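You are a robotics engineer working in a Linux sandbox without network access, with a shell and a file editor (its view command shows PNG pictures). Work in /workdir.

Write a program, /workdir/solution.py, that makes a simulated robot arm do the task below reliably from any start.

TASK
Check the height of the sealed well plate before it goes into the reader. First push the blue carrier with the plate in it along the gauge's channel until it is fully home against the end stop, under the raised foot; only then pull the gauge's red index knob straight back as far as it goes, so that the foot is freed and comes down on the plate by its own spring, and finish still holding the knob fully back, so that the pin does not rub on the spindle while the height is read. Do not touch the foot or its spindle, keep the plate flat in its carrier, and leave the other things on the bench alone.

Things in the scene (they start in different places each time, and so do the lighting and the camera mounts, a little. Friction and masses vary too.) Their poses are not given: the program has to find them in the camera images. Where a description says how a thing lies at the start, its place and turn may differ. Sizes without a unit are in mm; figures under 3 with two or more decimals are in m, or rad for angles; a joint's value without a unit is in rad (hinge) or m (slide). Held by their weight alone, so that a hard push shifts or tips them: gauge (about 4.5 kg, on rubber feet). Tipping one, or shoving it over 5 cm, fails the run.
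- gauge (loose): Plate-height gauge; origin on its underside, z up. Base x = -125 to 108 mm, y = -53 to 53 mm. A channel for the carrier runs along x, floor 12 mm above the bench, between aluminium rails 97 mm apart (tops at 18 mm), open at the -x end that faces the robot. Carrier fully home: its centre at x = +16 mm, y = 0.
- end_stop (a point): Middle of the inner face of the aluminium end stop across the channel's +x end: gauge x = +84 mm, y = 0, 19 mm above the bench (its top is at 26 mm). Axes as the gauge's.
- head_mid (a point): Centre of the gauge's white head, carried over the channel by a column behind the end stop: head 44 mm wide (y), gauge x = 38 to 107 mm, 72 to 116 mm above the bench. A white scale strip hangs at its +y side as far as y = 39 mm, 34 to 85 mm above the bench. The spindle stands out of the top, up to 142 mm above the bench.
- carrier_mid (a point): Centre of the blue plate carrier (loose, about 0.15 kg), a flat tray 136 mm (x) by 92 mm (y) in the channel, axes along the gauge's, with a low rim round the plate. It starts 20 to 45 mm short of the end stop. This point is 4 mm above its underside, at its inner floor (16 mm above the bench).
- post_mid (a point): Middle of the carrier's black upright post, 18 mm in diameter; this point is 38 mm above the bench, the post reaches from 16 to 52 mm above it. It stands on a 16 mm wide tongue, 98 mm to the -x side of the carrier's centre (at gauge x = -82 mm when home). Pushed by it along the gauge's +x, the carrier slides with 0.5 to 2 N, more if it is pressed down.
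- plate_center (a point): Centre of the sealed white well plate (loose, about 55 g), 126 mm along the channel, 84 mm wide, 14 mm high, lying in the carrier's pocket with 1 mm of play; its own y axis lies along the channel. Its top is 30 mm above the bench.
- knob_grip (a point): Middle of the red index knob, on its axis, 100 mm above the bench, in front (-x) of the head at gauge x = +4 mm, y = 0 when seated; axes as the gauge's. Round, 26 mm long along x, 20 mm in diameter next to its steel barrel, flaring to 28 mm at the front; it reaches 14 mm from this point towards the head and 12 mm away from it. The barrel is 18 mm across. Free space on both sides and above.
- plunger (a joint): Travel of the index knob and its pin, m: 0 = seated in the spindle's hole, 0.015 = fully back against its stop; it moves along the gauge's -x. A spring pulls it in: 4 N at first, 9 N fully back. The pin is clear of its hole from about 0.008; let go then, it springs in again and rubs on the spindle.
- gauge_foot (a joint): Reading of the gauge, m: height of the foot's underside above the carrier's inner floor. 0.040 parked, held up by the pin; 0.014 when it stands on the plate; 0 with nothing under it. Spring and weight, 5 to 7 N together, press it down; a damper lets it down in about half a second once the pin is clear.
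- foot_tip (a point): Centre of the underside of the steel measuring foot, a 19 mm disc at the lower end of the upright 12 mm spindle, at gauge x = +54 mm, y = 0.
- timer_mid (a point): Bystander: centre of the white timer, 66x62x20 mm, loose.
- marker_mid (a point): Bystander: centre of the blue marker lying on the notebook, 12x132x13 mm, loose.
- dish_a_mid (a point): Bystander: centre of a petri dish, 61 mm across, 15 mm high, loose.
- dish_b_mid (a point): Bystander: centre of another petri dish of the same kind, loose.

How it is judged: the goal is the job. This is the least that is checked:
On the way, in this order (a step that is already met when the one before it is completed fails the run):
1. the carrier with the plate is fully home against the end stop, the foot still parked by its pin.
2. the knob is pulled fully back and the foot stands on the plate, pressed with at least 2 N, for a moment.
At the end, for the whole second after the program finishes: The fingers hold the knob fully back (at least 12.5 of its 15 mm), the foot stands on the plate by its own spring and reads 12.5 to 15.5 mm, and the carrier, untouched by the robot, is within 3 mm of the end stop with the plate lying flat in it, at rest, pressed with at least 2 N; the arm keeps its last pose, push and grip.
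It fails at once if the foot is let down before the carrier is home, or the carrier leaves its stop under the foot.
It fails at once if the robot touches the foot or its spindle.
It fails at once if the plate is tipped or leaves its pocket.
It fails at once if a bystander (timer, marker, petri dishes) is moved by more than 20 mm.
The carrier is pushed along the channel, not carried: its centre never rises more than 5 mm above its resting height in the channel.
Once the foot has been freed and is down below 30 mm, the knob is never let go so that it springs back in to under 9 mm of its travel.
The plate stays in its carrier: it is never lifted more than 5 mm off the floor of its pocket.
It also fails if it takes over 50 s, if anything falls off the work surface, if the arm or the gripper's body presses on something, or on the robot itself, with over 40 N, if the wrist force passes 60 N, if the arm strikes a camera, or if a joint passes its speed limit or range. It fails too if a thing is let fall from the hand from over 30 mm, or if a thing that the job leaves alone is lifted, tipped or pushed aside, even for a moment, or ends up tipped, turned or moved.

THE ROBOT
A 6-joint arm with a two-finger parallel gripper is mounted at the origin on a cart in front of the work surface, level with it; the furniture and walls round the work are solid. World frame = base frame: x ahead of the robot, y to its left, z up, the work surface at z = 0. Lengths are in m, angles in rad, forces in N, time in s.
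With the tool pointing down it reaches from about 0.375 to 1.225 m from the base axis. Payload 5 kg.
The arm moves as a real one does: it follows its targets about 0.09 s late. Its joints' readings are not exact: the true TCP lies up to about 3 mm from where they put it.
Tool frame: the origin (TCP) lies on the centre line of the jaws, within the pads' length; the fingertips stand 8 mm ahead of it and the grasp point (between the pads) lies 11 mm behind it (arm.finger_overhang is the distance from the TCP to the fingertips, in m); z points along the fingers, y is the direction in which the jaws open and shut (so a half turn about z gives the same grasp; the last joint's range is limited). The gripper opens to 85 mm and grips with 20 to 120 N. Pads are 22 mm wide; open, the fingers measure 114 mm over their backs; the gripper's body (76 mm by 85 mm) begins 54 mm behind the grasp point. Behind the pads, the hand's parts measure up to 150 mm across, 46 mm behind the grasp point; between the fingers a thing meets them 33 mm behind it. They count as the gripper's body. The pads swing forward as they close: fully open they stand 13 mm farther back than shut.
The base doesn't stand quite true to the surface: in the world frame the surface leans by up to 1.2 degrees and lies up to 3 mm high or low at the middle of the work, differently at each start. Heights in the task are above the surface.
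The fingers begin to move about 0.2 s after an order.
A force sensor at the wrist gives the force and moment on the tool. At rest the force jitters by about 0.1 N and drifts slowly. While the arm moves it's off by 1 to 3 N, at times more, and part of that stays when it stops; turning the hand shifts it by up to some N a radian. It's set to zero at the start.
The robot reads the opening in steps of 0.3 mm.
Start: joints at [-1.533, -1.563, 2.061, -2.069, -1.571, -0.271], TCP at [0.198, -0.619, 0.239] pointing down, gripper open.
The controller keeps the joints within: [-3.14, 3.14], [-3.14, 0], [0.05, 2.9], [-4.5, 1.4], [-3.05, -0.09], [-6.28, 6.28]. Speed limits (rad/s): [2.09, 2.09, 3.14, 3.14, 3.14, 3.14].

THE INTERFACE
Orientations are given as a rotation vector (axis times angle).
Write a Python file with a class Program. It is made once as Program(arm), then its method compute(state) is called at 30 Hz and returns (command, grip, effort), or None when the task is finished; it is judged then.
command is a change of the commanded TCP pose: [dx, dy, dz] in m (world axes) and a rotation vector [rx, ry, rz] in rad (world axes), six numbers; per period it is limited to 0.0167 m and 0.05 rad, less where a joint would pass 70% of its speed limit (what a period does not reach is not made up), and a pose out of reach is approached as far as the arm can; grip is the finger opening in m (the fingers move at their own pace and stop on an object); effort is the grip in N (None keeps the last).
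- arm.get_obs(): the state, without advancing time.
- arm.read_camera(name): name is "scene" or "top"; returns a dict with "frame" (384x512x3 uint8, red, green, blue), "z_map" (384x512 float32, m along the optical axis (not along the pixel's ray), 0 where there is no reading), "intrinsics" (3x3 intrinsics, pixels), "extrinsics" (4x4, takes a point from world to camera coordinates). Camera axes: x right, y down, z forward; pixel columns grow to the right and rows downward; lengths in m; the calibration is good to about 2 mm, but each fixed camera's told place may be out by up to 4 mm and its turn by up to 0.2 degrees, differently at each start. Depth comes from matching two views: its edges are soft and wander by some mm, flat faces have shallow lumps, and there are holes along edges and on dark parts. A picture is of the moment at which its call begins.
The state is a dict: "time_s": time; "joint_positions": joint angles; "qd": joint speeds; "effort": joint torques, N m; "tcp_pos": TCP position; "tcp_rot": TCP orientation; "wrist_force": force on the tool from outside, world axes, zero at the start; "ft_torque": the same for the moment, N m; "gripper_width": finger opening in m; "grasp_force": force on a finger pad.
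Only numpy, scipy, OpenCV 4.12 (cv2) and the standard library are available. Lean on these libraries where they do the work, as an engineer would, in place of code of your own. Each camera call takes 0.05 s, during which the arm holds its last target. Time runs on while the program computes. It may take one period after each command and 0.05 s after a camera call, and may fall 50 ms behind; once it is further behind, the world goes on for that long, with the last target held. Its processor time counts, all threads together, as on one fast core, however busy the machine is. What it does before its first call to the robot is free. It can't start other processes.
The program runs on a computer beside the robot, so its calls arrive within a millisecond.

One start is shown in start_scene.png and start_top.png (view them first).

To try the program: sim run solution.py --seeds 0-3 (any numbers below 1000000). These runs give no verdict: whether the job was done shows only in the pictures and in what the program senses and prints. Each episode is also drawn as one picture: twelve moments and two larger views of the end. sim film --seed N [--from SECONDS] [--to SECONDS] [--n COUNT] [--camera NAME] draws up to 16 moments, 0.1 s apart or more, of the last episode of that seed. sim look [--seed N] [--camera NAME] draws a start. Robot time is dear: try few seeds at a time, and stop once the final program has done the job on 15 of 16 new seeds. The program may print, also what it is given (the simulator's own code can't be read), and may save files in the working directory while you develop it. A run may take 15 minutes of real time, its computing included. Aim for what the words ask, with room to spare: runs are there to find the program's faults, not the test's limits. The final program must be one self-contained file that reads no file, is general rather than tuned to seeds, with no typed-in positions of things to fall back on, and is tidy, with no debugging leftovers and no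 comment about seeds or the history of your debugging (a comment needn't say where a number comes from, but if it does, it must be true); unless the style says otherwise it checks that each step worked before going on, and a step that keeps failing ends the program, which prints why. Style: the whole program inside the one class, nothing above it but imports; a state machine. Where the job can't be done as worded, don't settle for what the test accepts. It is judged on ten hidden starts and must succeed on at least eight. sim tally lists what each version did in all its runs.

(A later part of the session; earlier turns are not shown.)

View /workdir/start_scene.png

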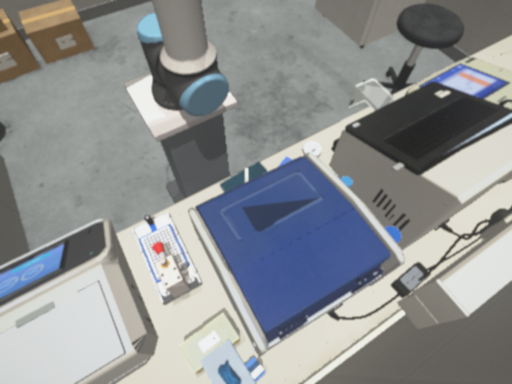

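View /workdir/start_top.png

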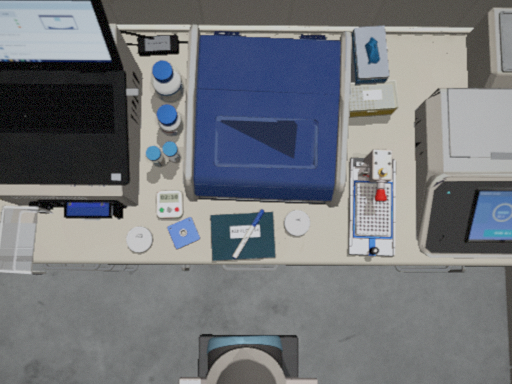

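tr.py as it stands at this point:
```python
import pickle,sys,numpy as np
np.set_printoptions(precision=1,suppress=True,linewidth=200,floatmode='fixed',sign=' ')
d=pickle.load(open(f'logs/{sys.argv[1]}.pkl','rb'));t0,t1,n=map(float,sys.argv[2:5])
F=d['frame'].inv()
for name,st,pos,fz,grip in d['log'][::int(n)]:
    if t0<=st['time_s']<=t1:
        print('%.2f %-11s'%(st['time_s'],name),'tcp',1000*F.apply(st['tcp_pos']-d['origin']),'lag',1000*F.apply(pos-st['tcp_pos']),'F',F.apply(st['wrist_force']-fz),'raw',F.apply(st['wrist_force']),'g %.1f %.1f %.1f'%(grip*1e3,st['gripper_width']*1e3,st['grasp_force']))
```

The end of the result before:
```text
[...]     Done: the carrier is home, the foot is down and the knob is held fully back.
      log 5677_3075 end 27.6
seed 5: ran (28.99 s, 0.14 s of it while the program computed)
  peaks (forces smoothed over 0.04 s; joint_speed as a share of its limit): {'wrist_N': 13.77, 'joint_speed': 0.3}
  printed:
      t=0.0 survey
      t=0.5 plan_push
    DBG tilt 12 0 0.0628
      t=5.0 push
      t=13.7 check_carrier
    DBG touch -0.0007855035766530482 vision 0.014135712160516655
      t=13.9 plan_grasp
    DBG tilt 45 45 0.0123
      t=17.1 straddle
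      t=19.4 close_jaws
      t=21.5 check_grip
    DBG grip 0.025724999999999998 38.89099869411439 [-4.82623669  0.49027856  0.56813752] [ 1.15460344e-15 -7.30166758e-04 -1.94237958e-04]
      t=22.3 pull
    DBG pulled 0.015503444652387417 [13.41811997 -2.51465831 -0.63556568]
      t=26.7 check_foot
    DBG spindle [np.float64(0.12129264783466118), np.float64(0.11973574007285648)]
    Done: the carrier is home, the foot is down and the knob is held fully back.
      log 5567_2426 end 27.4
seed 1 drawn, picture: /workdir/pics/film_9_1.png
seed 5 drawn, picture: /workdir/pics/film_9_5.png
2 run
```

View /workdir/pics/film_9_1.png

View /workdir/pics/film_9_5.png

```bash
cd /workdir; python3 tr.py 5677_3075 5 27.6 9 | cut -c1-150; echo; python3 tr.py 5567_2426 8 27.6 9 | cut -c1-150
```

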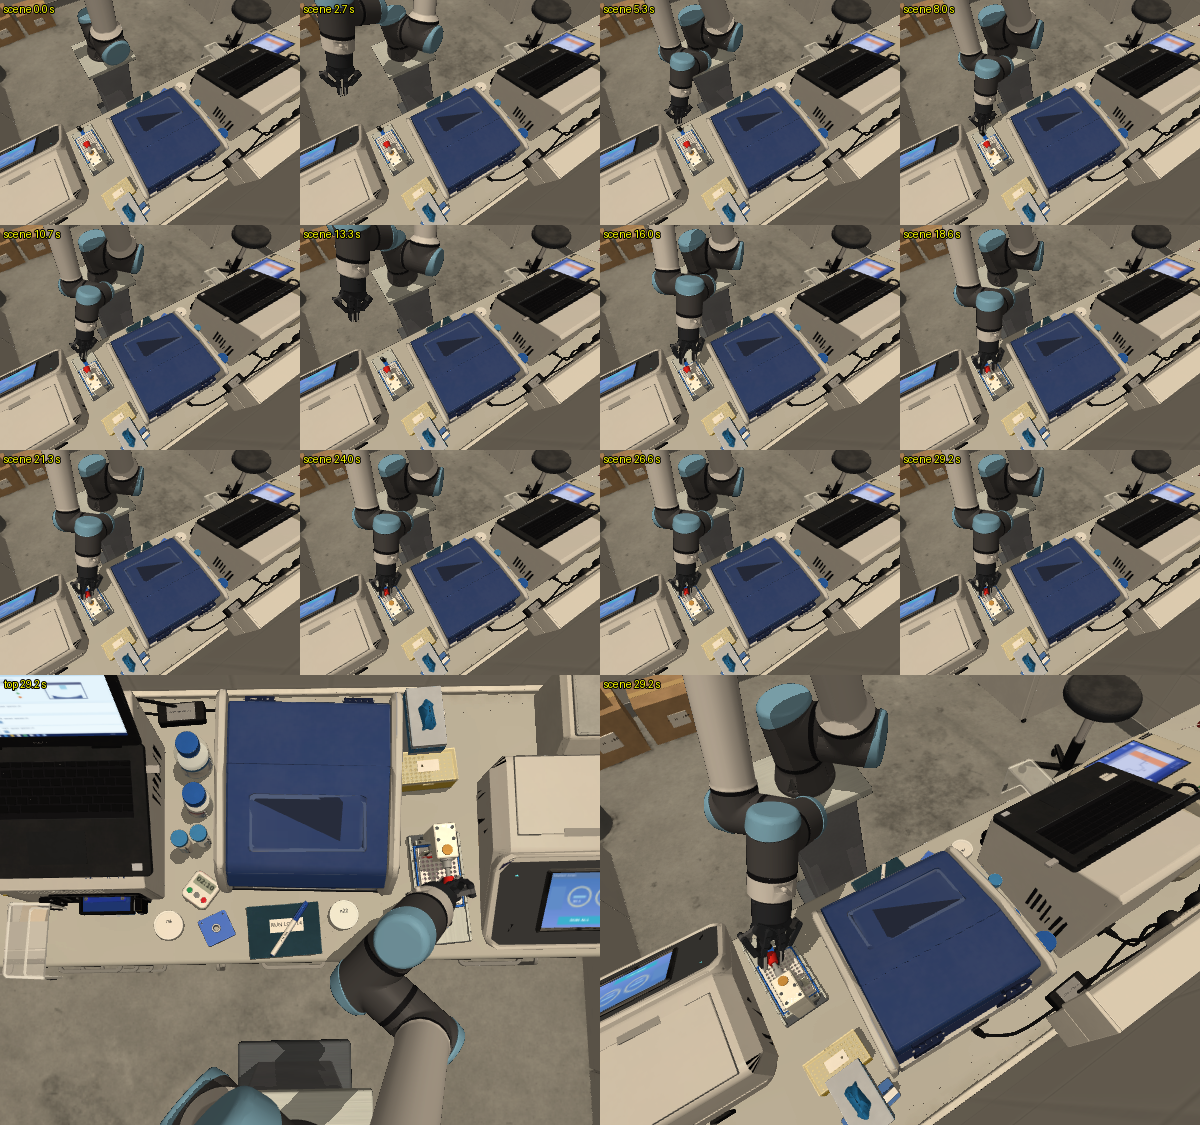

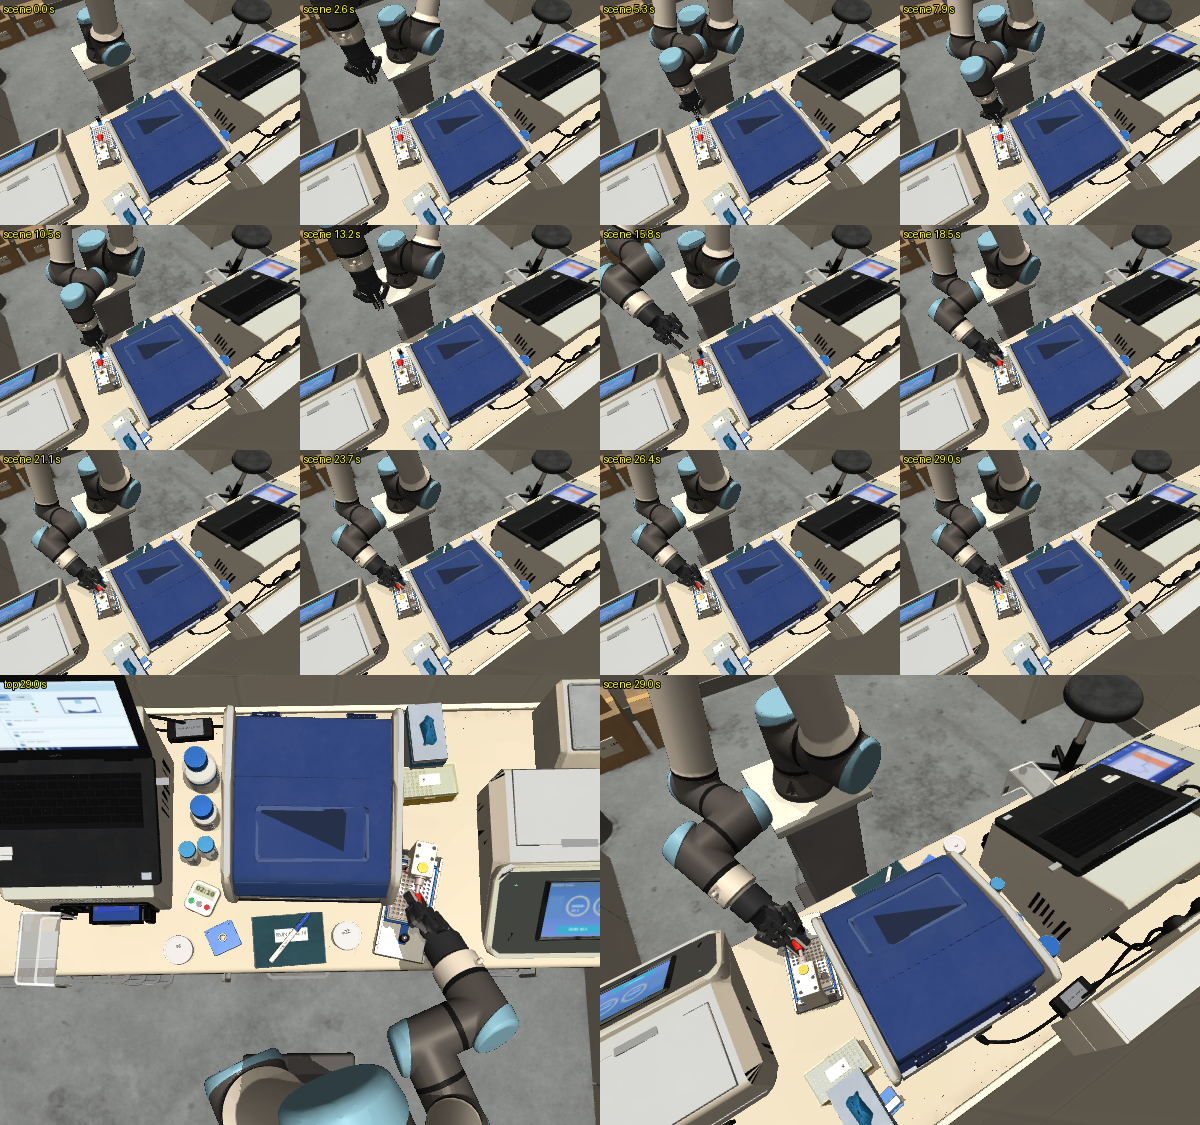

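```text
5.23 follow_path tcp [-155.8    2.8   36.8] lag [ 0.0  0.0 -0.0] F [ 0.2  1.1  0.2] raw [ 0.2  1.1  0.2] g 6.0 5.8 0.0
5.53 push        tcp [-152.2    2.8   36.8] lag [ 3.0 -0.0  0.0] F [ 0.2 -0.1  0.2] raw [ 0.4  0.9  0.3] g 6.0 5.8 0.0
5.83 push        tcp [-144.6    2.7   36.8] lag [ 3.0  0.0 -0.0] F [-0.0 -0.2 -0.0] raw [ 0.2  0.8  0.0] g 6.0 5.8 0.0
6.13 push        tcp [-137.2    2.8   36.8] lag [ 3.0 -0.0  0.0] F [-0.3  0.2 -0.1] raw [-0.1  1.2 -0.0] g 6.0 5.8 0.2
6.43 push        tcp [-129.7    2.8   36.8] lag [ 3.0 -0.0 -0.0] F [-0.3  0.4  0.4] raw [-0.1  1.4  0.4] g 6.0 5.8 0.3
6.73 push        tcp [-122.2    2.8   36.8] lag [ 2.9  0.0 -0.0] F [-0.9 -0.5  0.6] raw [-0.7  0.5  0.6] g 6.0 5.8 0.3
7.03 push        tcp [-116.4    2.7   36.8] lag [ 1.4  0.0 -0.0] F [-0.3 -0.1  0.3] raw [-0.1  1.0  0.4] g 6.0 5.8 0.3
7.33 push        tcp [-113.7    2.7   36.8] lag [ 0.6  0.0 -0.0] F [-0.9 -0.1  0.6] raw [-0.7  0.9  0.6] g 6.0 5.8 0.3
7.63 push        tcp [-112.3    2.8   36.8] lag [ 0.5 -0.0  0.0] F [-0.8  0.0  0.5] raw [-0.6  1.1  0.6] g 6.0 5.8 0.3
7.93 push        tcp [-111.1    2.7   36.9] lag [ 0.5  0.0 -0.1] F [-0.7 -0.2  0.7] raw [-0.5  0.9  0.8] g 6.0 5.8 0.3
8.23 push        tcp [-109.9    2.8   36.8] lag [ 0.5  0.0 -0.0] F [-0.6  0.1  0.4] raw [-0.4  1.1  0.5] g 6.0 5.8 0.3
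8.53 push        tcp [-108.7    2.8   36.8] lag [ 0.5 -0.0 -0.0] F [-0.9 -0.1  0.7] raw [-0.6  0.9  0.7] g 6.0 5.8 0.3
8.83 push        tcp [-107.5    2.7   36.9] lag [ 0.5  0.0 -0.1] F [-0.8 -0.1  0.8] raw [-0.6  1.0  0.8] g 6.0 5.8 0.3
9.13 push        tcp [-106.3    2.7   36.9] lag [ 0.5  0.0 -0.1] F [-0.9 -0.0  0.7] raw [-0.7  1.0  0.7] g 6.0 5.8 0.3
9.43 push        tcp [-105.1    2.8   36.8] lag [ 0.5  0.0 -0.1] F [-0.7 -0.0  0.6] raw [-0.5  1.0  0.7] g 6.0 5.8 0.3
9.73 push        tcp [-103.9    2.8   36.8] lag [ 0.5 -0.0 -0.0] F [-0.6 -0.0  0.8] raw [-0.4  1.0  0.9] g 6.0 5.8 0.3
10.03 push        tcp [-102.8    2.7   36.8] lag [ 0.5  0.0 -0.0] F [-2.6  0.1  1.5] raw [-2.4  1.1  1.5] g 6.0 5.8 1.2
10.33 push        tcp [-102.3    2.8   36.7] lag [ 0.4 -0.0  0.1] F [-7.8  0.7  3.9] raw [-7.6  1.7  3.9] g 6.0 6.2 3.9
10.63 follow_path tcp [-102.3    2.8   36.7] lag [ 0.3 -0.0  0.1] F [-7.9  0.7  4.0] raw [-7.7  1.7  4.0] g 6.0 6.2 3.9
10.93 follow_path tcp [-107.4    2.8   36.8] lag [-6.4  0.0 -0.0] F [ 0.4  0.0  0.3] raw [ 0.6  1.1  0.3] g 6.0 5.8 0.0
11.23 follow_path tcp [-126.2    2.7   36.8] lag [-8.7  0.0 -0.0] F [-0.0  0.3  0.2] raw [ 0.2  1.3  0.3] g 6.0 5.8 0.0
11.53 follow_path tcp [-146.6    2.8   36.8] lag [-5.8 -0.0  0.0] F [-0.2 -0.7 -0.1] raw [ 0.0  0.3 -0.0] g 6.0 5.8 0.0
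11.83 follow_path tcp [-155.8    2.8   37.2] lag [-0.0 -0.0  5.7] F [-0.1 -0.2 -0.4] raw [ 0.1  0.9 -0.4] g 6.0 5.8 0.0
12.13 follow_path tcp [-155.9    2.7   68.0] lag [  0.1   0.0  24.2] F [ 0.2  0.1 -1.3] raw [ 0.4  1.2 -1.3] g 6.0 5.8 0.0
12.43 follow_path tcp [-155.7    2.6  136.2] lag [-0.1  0.2 31.5] F [ 0.1 -1.0 -0.1] raw [ 0.4  0.0 -0.1] g 6.0 5.8 0.0
12.73 follow_path tcp [-155.6    2.6  214.0] lag [-0.2  0.2 27.7] F [-0.4 -1.0  1.2] raw [-0.2  0.0  1.3] g 6.0 5.8 0.0
13.03 follow_path tcp [-155.7    2.6  273.6] lag [-0.1  0.2 12.7] F [-0.5  0.1  1.4] raw [-0.2  1.1  1.4] g 6.0 5.8 0.0
13.33 follow_path tcp [-155.8    2.7  290.0] lag [-0.0  0.1 -0.2] F [ 0.1  0.1  0.0] raw [ 0.3  1.1  0.1] g 6.0 5.8 0.0
13.78 follow_path tcp [-155.8    2.8  289.8] lag [ 0.5  0.0 -0.0] F [-0.0  0.0 -0.1] raw [ 0.3  1.1  0.0] g 44.0 5.8 0.0
14.08 follow_path tcp [-138.1    4.6  289.4] lag [20.3  2.2 -0.8] F [-0.1 -0.4  0.1] raw [ 0.2  0.7  0.2] g 44.0 24.4 0.0
14.38 follow_path tcp [-79.6  10.7 287.4] lag [25.6  2.9 -1.0] F [-0.4 -0.2  1.1] raw [-0.1  0.8  1.2] g 44.0 43.9 0.0
14.68 follow_path tcp [-23.2  16.8 285.5] lag [12.0  1.3 -0.4] F [ 0.6 -0.1 -0.1] raw [ 0.9  0.9 -0.0] g 44.0 43.9 0.0
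14.98 follow_path tcp [ -9.2  18.3 281.3] lag [-0.1  0.0 -9.4] F [-0.1 -0.4  1.0] raw [ 0.2  0.7  1.1] g 44.0 43.9 0.0
15.28 follow_path tcp [ -9.2  18.2 248.3] lag [ -0.1   0.1 -19.5] F [-0.3  0.7 -0.0] raw [-0.0  1.7  0.1] g 44.0 43.9 0.0
15.58 follow_path tcp [ -9.3  18.2 197.2] lag [ -0.1   0.1 -20.4] F [-0.8 -0.4 -0.7] raw [-0.5  0.6 -0.6] g 44.0 43.9 0.0
15.88 follow_path tcp [ -9.3  18.3 151.0] lag [  0.0   0.0 -12.3] F [-0.4 -0.1 -0.4] raw [-0.0  0.9 -0.3] g 44.0 43.9 0.0
16.18 follow_path tcp [ -9.4  18.4 131.8] lag [ 0.1 -0.1 -0.0] F [-0.3  0.1 -0.3] raw [-0.0  1.2 -0.2] g 44.0 43.9 0.0
16.48 straddle    tcp [ -9.3  18.3 131.7] lag [ 0.3 -0.4 -0.7] F [-0.1 -0.2  0.1] raw [ 0.0  0.8  0.2] g 44.0 43.9 0.0
16.78 straddle    tcp [ -7.5  15.8 127.5] lag [ 1.0 -1.4 -2.5] F [-0.1  0.1 -0.1] raw [-0.0  1.1 -0.1] g 44.0 43.9 0.0
17.08 straddle    tcp [ -4.9  12.3 121.3] lag [ 1.0 -1.4 -2.5] F [-0.1 -0.1 -0.2] raw [-0.0  0.8 -0.1] g 44.0 43.9 0.0
17.38 straddle    tcp [ -2.4   8.8 115.2] lag [ 1.0 -1.4 -2.4] F [-0.1 -0.0 -0.6] raw [ 0.0  0.9 -0.5] g 44.0 43.9 0.0
17.68 straddle    tcp [   0.2    5.3  109.1] lag [ 1.0 -1.4 -2.5] F [-0.4  0.1  0.1] raw [-0.3  1.1  0.1] g 44.0 43.9 0.0
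17.98 straddle    tcp [   2.7    1.7  103.0] lag [ 1.0 -1.4 -2.5] F [-0.1  0.0 -0.2] raw [-0.0  1.0 -0.1] g 44.0 43.9 0.0
18.28 straddle    tcp [ 5.3 -1.8 96.9] lag [ 1.0 -1.4 -2.5] F [ 0.1  0.2  0.3] raw [ 0.2  1.2  0.4] g 44.0 43.9 0.0
18.58 straddle    tcp [ 7.7 -5.0 91.3] lag [ 0.1 -0.2 -0.2] F [ 0.0 -0.1 -0.3] raw [ 0.1  0.9 -0.2] g 44.0 43.9 0.0
18.88 close_jaws  tcp [ 7.7 -5.2 91.0] lag [ 0.0 -0.0  0.0] F [ 0.1 -0.0 -0.0] raw [ 0.2  1.0  0.0] g 42.7 43.9 0.0
19.18 close_jaws  tcp [ 7.8 -5.2 91.1] lag [-0.0  0.0 -0.0] F [-0.1 -0.1 -0.0] raw [ 0.1  0.8  0.1] g 39.7 42.2 0.0
19.48 close_jaws  tcp [ 7.8 -5.2 91.1] lag [-0.0 -0.0 -0.0] F [ 0.1 -0.2 -0.1] raw [ 0.2  0.7 -0.1] g 36.7 39.1 0.0
19.78 close_jaws  tcp [ 7.8 -5.6 91.4] lag [-0.0 -0.0 -0.1] F [-2.4 -2.9  3.5] raw [-2.3 -2.0  3.6] g 34.0 36.0 1.9
20.08 close_jaws  tcp [ 7.8 -6.6 92.0] lag [-0.1 -0.1 -0.1] F [-1.5 -0.9  2.7] raw [-1.4  0.0  2.8] g 33.3 34.0 1.1
20.38 close_jaws  tcp [ 7.8 -7.1 92.3] lag [-0.1  0.0 -0.1] F [-1.1 -1.9  3.0] raw [-1.0 -1.0  3.1] g 30.3 32.6 1.5
20.68 close_jaws  tcp [ 7.8 -8.2 93.1] lag [-0.1  0.0 -0.3] F [-3.6 -2.7  5.9] raw [-3.4 -1.8  6.0] g 29.7 29.8 2.5
20.98 close_jaws  tcp [ 7.8 -8.8 93.2] lag [-0.0 -0.0 -0.1] F [-0.1 -0.7  1.4] raw [ 0.0  0.3  1.5] g 27.0 29.5 0.6
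21.28 close_jaws  tcp [ 7.8 -9.5 93.7] lag [-0.1 -0.0 -0.2] F [-2.1  0.1  3.8] raw [-2.0  1.1  3.9] g 24.0 26.8 16.1
21.58 check_grip  tcp [ 7.7 -9.6 93.8] lag [ 0.0  0.1 -0.0] F [-1.9  1.8  3.2] raw [-1.8  2.8  3.3] g 0.0 25.7 38.9
21.88 check_grip  tcp [ 7.7 -9.5 94.0] lag [ 0.0  0.0 -0.0] F [-0.6  0.9  1.3] raw [-0.5  1.9  1.3] g 0.0 25.7 39.1
22.18 pull        tcp [ 7.8 -9.4 94.0] lag [-0.3 -0.0 -0.0] F [-0.2  0.3  0.6] raw [-0.1  1.3  0.6] g 0.0 25.7 39.2
22.48 pull        tcp [ 6.5 -9.4 94.1] lag [-1.4 -0.0 -0.3] F [ 8.3 -1.0 -2.7] raw [ 8.4 -0.0 -2.6] g 0.0 25.7 39.6
22.78 pull        tcp [ 4.1 -9.5 94.1] lag [-1.4  0.0 -0.3] F [ 8.0 -0.3 -1.3] raw [ 8.1  0.7 -1.2] g 0.0 25.7 39.7
23.08 pull        tcp [ 1.6 -9.5 94.0] lag [-1.3  0.0 -0.2] F [ 4.5  0.3  0.0] raw [ 4.6  1.3  0.1] g 0.0 25.7 39.9
23.38 pull        tcp [-0.8 -9.5 94.0] lag [-1.3  0.1 -0.3] F [ 6.9 -0.2 -0.6] raw [ 7.0  0.8 -0.5] g 0.0 25.7 39.7
23.68 pull        tcp [-3.1 -9.5 94.1] lag [-1.4  0.1 -0.4] F [ 7.6 -0.0 -0.9] raw [ 7.7  1.0 -0.9] g 0.0 25.7 39.7
23.98 pull        tcp [-5.2 -9.5 94.0] lag [-0.8  0.1 -0.4] F [ 8.3  0.1 -0.8] raw [ 8.5  1.1 -0.7] g 0.0 25.7 39.7
24.28 pull        tcp [-5.9 -9.6 94.0] lag [-0.7  0.1 -0.4] F [ 8.4 -0.0 -0.4] raw [ 8.5  0.9 -0.3] g 0.0 25.7 39.7
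24.58 pull        tcp [-6.3 -9.6 94.0] lag [-0.7  0.1 -0.4] F [ 8.6  0.1 -0.5] raw [ 8.8  1.1 -0.4] g 0.0 25.7 39.7
24.88 pull        tcp [-6.5 -9.6 94.0] lag [-0.7  0.1 -0.4] F [ 8.7 -0.1 -0.2] raw [ 8.8  0.9 -0.2] g 0.0 25.7 39.7
25.18 pull        tcp [-6.9 -9.6 94.0] lag [-0.7  0.1 -0.4] F [ 8.8  0.1 -0.2] raw [ 9.0  1.1 -0.1] g 0.0 25.7 39.7
25.48 pull        tcp [-7.1 -9.6 94.0] lag [-0.7  0.1 -0.5] F [ 8.9 -0.1 -0.3] raw [ 9.1  0.9 -0.2] g 0.0 25.7 39.7
25.78 pull        tcp [-7.5 -9.6 94.0] lag [-0.7  0.1 -0.4] F [ 9.0  0.1 -0.0] raw [ 9.2  1.1  0.0] g 0.0 25.7 39.7
26.08 pull        tcp [-7.7 -9.6 94.0] lag [-0.7  0.1 -0.5] F [11.8 -0.1 -1.0] raw [11.9  0.8 -0.9] g 0.0 25.7 39.6
26.38 pull        tcp [-7.6 -9.6 94.0] lag [-0.8  0.1 -0.6] F [12.8  0.1 -0.9] raw [13.0  1.0 -0.8] g 0.0 25.7 39.6
26.68 pull        tcp [-7.6 -9.6 94.0] lag [-0.9  0.1 -0.6] F [13.3  0.2 -0.6] raw [13.4  1.1 -0.5] g 0.0 25.7 39.6
26.98 check_foot  tcp [-7.7 -9.6 94.0] lag [-0.8  0.2 -0.6] F [13.4  0.1 -0.4] raw [13.5  1.0 -0.3] g 0.0 25.7 39.6
27.28 check_foot  tcp [-7.7 -9.6 94.0] lag [-0.8  0.2 -0.6] F [13.4 -0.0 -0.5] raw [13.5  0.9 -0.4] g 0.0 25.7 39.6
27.58 check_foot  tcp [-7.7 -9.6 94.0] lag [-0.9  0.2 -0.7] F [13.4  0.0 -0.5] raw [13.5  1.0 -0.4] g 0.0 25.7 39.6

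8.24 push        tcp [-110.0   -0.0   37.5] lag [ 0.5  0.0  0.0] F [-0.6  0.1  0.1] raw [-0.8 -0.3  0.1] g 6.0 5.8 0.2
8.54 push        tcp [-108.8    0.0   37.5] lag [ 0.5 -0.0  0.0] F [-0.5  0.4  0.3] raw [-0.7 -0.0  0.2] g 6.0 5.8 0.2
8.84 push        tcp [-107.6   -0.0   37.5] lag [ 0.5  0.0  0.0] F [-0.5  0.1  0.3] raw [-0.7 -0.3  0.2] g 6.0 5.8 0.2
9.14 push        tcp [-106.4    0.0   37.5] lag [ 0.5 -0.0  0.0] F [-0.5  0.0  0.5] raw [-0.7 -0.4  0.4] g 6.0 5.8 0.2
9.44 push        tcp [-105.2   -0.0   37.5] lag [ 0.5  0.0  0.0] F [-0.6  0.1  0.5] raw [-0.7 -0.3  0.4] g 6.0 5.8 0.2
9.74 push        tcp [-104.0   -0.0   37.5] lag [ 0.5  0.0  0.0] F [-0.3 -0.0  0.4] raw [-0.4 -0.4  0.4] g 6.0 5.8 0.2
10.04 push        tcp [-102.9    0.0   37.4] lag [ 0.7 -0.0  0.1] F [-4.4  0.5  2.5] raw [-4.6  0.1  2.4] g 6.0 5.8 2.2
10.34 push        tcp [-102.6    0.2   37.3] lag [ 0.4 -0.2  0.2] F [-7.6  0.7  4.9] raw [-7.7  0.4  4.8] g 6.0 5.8 3.8
10.64 follow_path tcp [-102.6    0.2   37.3] lag [-0.1 -0.2  0.3] F [-7.8  0.7  4.7] raw [-7.9  0.3  4.7] g 6.0 5.8 3.9
10.94 follow_path tcp [-108.7   -0.0   37.5] lag [-6.4  0.0 -0.0] F [ 0.3 -0.1 -0.1] raw [ 0.2 -0.5 -0.2] g 6.0 5.8 0.0
11.24 follow_path tcp [-127.5   -0.0   37.5] lag [-8.7  0.0  0.0] F [ 0.4  0.4 -0.4] raw [ 0.3 -0.0 -0.4] g 6.0 5.8 0.0
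11.54 follow_path tcp [-148.7    0.0   37.5] lag [-6.9 -0.0  0.0] F [-0.0 -0.4  0.2] raw [-0.2 -0.8  0.1] g 6.0 5.8 0.0
11.84 follow_path tcp [-161.8    0.0   37.5] lag [-1.0 -0.0  0.4] F [-0.1 -0.1  0.2] raw [-0.3 -0.5  0.1] g 6.0 5.8 0.0
12.14 follow_path tcp [-163.0    0.1   53.3] lag [ 0.2 -0.1 19.6] F [-0.1  0.6  0.1] raw [-0.3  0.2  0.1] g 6.0 5.8 0.0
12.44 follow_path tcp [-162.8   -0.1  113.2] lag [-0.1  0.1 30.9] F [-0.3  0.1 -0.3] raw [-0.5 -0.3 -0.3] g 6.0 5.8 0.0
12.74 follow_path tcp [-162.6   -0.2  192.4] lag [-0.2  0.2 30.8] F [ 0.6  0.6 -0.3] raw [ 0.4  0.2 -0.4] g 6.0 5.8 0.0
13.04 follow_path tcp [-162.7   -0.1  262.5] lag [-0.2  0.1 19.4] F [-0.5 -0.0  0.3] raw [-0.7 -0.4  0.2] g 6.0 5.8 0.0
13.34 follow_path tcp [-162.7   -0.1  295.1] lag [-0.2  0.1  0.4] F [ 0.1  0.2  0.7] raw [-0.1 -0.2  0.6] g 6.0 5.8 0.0
13.64 follow_path tcp [-162.8    0.0  295.5] lag [ 0.0 -0.0  0.0] F [-0.0 -0.0 -0.0] raw [-0.2 -0.5 -0.2] g 6.0 5.8 0.0
14.09 follow_path tcp [-159.8   -0.3  295.5] lag [ 7.3 -1.2 -0.3] F [-0.9  0.4  0.3] raw [-1.1 -0.1  0.1] g 44.0 9.6 0.0
14.39 follow_path tcp [-133.3   -3.9  294.3] lag [15.7 -2.4 -0.6] F [ 0.6 -0.2  0.1] raw [ 0.5 -0.6 -0.1] g 44.0 43.9 0.0
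14.69 follow_path tcp [-91.0  -9.9 292.6] lag [17.5 -2.6 -0.6] F [ 0.2 -0.2  0.9] raw [ 0.0 -0.6  0.7] g 44.0 43.9 0.0
14.99 follow_path tcp [-49.7 -15.8 290.9] lag [12.8 -1.9 -0.3] F [ 0.5  0.8 -0.2] raw [ 0.4  0.4 -0.4] g 44.0 43.9 0.0
15.29 follow_path tcp [-25.6 -19.2 289.8] lag [ 2.0 -0.3 -0.0] F [-0.3 -0.8 -1.3] raw [-0.5 -1.3 -1.5] g 44.0 43.9 0.0
15.59 follow_path tcp [-23.5 -19.6 279.5] lag [ -0.1   0.1 -12.9] F [-0.7 -0.3 -0.0] raw [-0.9 -0.7 -0.2] g 44.0 43.9 0.0
15.89 follow_path tcp [-23.5 -19.6 239.9] lag [ -0.1   0.1 -20.3] F [-0.3 -0.8 -0.1] raw [-0.5 -1.3 -0.3] g 44.0 43.9 0.0
16.19 follow_path tcp [-23.5 -19.6 187.6] lag [ -0.1   0.1 -20.3] F [-0.2 -0.3 -1.1] raw [-0.3 -0.7 -1.4] g 44.0 43.9 0.0
16.49 follow_path tcp [-23.6 -19.5 141.3] lag [  0.0  -0.0 -12.8] F [-0.2  0.4 -0.2] raw [-0.3 -0.0 -0.4] g 44.0 43.9 0.0
16.79 follow_path tcp [-23.7 -19.5 119.9] lag [ 0.1 -0.0 -0.4] F [-0.5 -0.3 -0.1] raw [-0.7 -0.8 -0.3] g 44.0 43.9 0.0
17.09 follow_path tcp [-23.6 -19.5 119.5] lag [ 0.0 -0.0  0.0] F [-0.0  0.1  0.0] raw [-0.6 -0.6 -0.1] g 44.0 43.9 0.0
17.39 straddle    tcp [-20.4 -17.3 117.3] lag [ 2.1  1.5 -1.5] F [-0.3  0.3  0.2] raw [-0.9 -0.4  0.1] g 44.0 43.9 0.0
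17.69 straddle    tcp [-15.1 -13.5 113.5] lag [ 2.1  1.5 -1.5] F [-0.2  0.0 -0.7] raw [-0.7 -0.7 -0.8] g 44.0 43.9 0.0
17.99 straddle    tcp [ -9.8  -9.8 109.7] lag [ 2.1  1.5 -1.5] F [ 0.5  0.2 -0.6] raw [ 0.0 -0.5 -0.7] g 44.0 43.9 0.0
18.29 straddle    tcp [ -4.5  -6.0 106.0] lag [ 2.1  1.5 -1.5] F [-0.3  0.1 -0.4] raw [-0.8 -0.6 -0.6] g 44.0 43.9 0.0
18.59 straddle    tcp [  0.8  -2.2 102.3] lag [ 2.1  1.5 -1.5] F [ 0.5  0.3 -0.5] raw [-0.0 -0.4 -0.6] g 44.0 43.9 0.0
18.89 straddle    tcp [  6.1   1.5  98.5] lag [ 2.1  1.5 -1.5] F [-0.2  0.3 -0.2] raw [-0.7 -0.3 -0.4] g 44.0 43.9 0.0
19.19 straddle    tcp [ 11.3   5.1  94.8] lag [ 0.5  0.4 -0.3] F [ 0.1  0.4 -0.5] raw [-0.4 -0.2 -0.7] g 44.0 43.9 0.0
19.49 close_jaws  tcp [ 11.8   5.5  94.5] lag [ 0.0  0.0  0.0] F [-0.0  0.1 -0.2] raw [-0.6 -0.5 -0.3] g 43.0 43.9 0.0
19.79 close_jaws  tcp [ 11.8   5.5  94.5] lag [-0.0  0.0 -0.0] F [ 0.1  0.1 -0.1] raw [-0.5 -0.6 -0.2] g 40.0 42.5 0.0
20.09 close_jaws  tcp [ 11.7   5.5  94.5] lag [ 0.0 -0.0  0.0] F [ 0.1  0.1 -0.2] raw [-0.4 -0.6 -0.3] g 37.0 39.4 0.0
20.39 close_jaws  tcp [ 11.7   5.5  94.5] lag [ 0.0 -0.0  0.0] F [ 0.1  0.1 -0.1] raw [-0.4 -0.5 -0.2] g 34.0 36.4 0.0
20.69 close_jaws  tcp [ 11.8   5.4  94.5] lag [ 0.0  0.0  0.0] F [ 0.2 -0.0 -0.3] raw [-0.3 -0.7 -0.5] g 31.0 33.3 0.0
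20.99 close_jaws  tcp [ 11.8   5.5  94.4] lag [ 0.0 -0.0  0.0] F [ 0.1  0.1 -0.1] raw [-0.4 -0.6 -0.2] g 28.0 30.5 0.0
21.29 close_jaws  tcp [ 11.7   5.2  94.2] lag [ 0.1 -0.1 -0.1] F [-1.6 -3.5 -2.4] raw [-2.1 -4.1 -2.6] g 25.3 27.4 4.6
21.59 check_grip  tcp [ 11.7   4.9  94.0] lag [ 0.1 -0.0  0.1] F [-7.9 -1.7  4.2] raw [-8.4 -2.4  4.1] g 0.0 25.7 38.6
21.89 check_grip  tcp [ 11.6   4.9  94.1] lag [ 0.1 -0.0  0.1] F [-5.8 -1.0  1.7] raw [-6.3 -1.7  1.5] g 0.0 25.7 38.8
22.19 check_grip  tcp [ 11.6   4.8  94.2] lag [ 0.1 -0.0  0.1] F [-4.9 -0.6  0.5] raw [-5.4 -1.3  0.4] g 0.0 25.7 38.9
22.49 pull        tcp [ 10.9   4.7  94.3] lag [-1.0  0.1 -0.1] F [ 7.9  1.6 -3.7] raw [ 7.4  0.9 -3.8] g 0.0 25.7 39.7
22.79 pull        tcp [  8.6   4.7  94.2] lag [-1.1  0.2 -0.2] F [ 8.1  1.6 -2.3] raw [ 7.6  0.9 -2.4] g 0.0 25.7 39.7
23.09 pull        tcp [  6.3   4.8  94.1] lag [-1.1  0.1 -0.2] F [ 7.7  0.6 -1.3] raw [ 7.2 -0.0 -1.5] g 0.0 25.7 39.9
23.39 pull        tcp [  3.8   4.8  94.1] lag [-1.1  0.2 -0.1] F [ 5.1  0.1  0.6] raw [ 4.6 -0.6  0.4] g 0.0 25.7 40.0
23.69 pull        tcp [  1.5   4.8  94.1] lag [-1.2  0.2 -0.2] F [ 7.2  0.1 -1.0] raw [ 6.7 -0.5 -1.1] g 0.0 25.7 39.9
23.99 pull        tcp [-0.9  4.8 94.1] lag [-0.8  0.2 -0.3] F [ 8.2  0.2 -0.6] raw [ 7.7 -0.5 -0.8] g 0.0 25.7 39.8
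24.29 pull        tcp [-1.9  4.7 94.1] lag [-0.6  0.3 -0.3] F [ 8.5  0.2 -0.2] raw [ 7.9 -0.5 -0.4] g 0.0 25.7 39.8
24.59 pull        tcp [-2.4  4.7 94.1] lag [-0.4  0.2 -0.3] F [ 8.5  0.1 -0.3] raw [ 8.0 -0.6 -0.5] g 0.0 25.7 39.8
24.89 pull        tcp [-2.7  4.8 94.1] lag [-0.4  0.2 -0.3] F [ 8.8  0.2 -0.0] raw [ 8.3 -0.5 -0.2] g 0.0 25.7 39.8
25.19 pull        tcp [-3.0  4.7 94.1] lag [-0.4  0.3 -0.3] F [ 9.0  0.1  0.0] raw [ 8.5 -0.6 -0.1] g 0.0 25.7 39.8
25.49 pull        tcp [-3.3  4.7 94.1] lag [-0.4  0.3 -0.3] F [ 9.1  0.1 -0.0] raw [ 8.5 -0.6 -0.2] g 0.0 25.7 39.8
25.79 pull        tcp [-3.6  4.7 94.1] lag [-0.4  0.3 -0.3] F [ 9.1 -0.0  0.1] raw [ 8.6 -0.7 -0.1] g 0.0 25.7 39.8
26.09 pull        tcp [-3.8  4.7 94.2] lag [-0.4  0.3 -0.4] F [11.4  0.3 -0.8] raw [10.9 -0.3 -0.9] g 0.0 25.7 39.7
26.39 pull        tcp [-3.9  4.7 94.1] lag [-0.4  0.4 -0.4] F [13.9  0.7 -1.1] raw [13.4 -0.0 -1.2] g 0.0 25.7 39.8
26.69 pull        tcp [-3.9  4.7 94.1] lag [-0.4  0.4 -0.4] F [13.7  0.6 -0.6] raw [13.1 -0.0 -0.8] g 0.0 25.7 39.8
26.99 check_foot  tcp [-3.9  4.7 94.1] lag [-0.4  0.4 -0.4] F [13.7  0.7 -0.5] raw [13.2  0.0 -0.6] g 0.0 25.7 39.8
27.29 check_foot  tcp [-3.9  4.7 94.1] lag [-0.4  0.4 -0.5] F [13.8  0.6 -0.4] raw [13.3 -0.1 -0.5] g 0.0 25.7 39.8
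```

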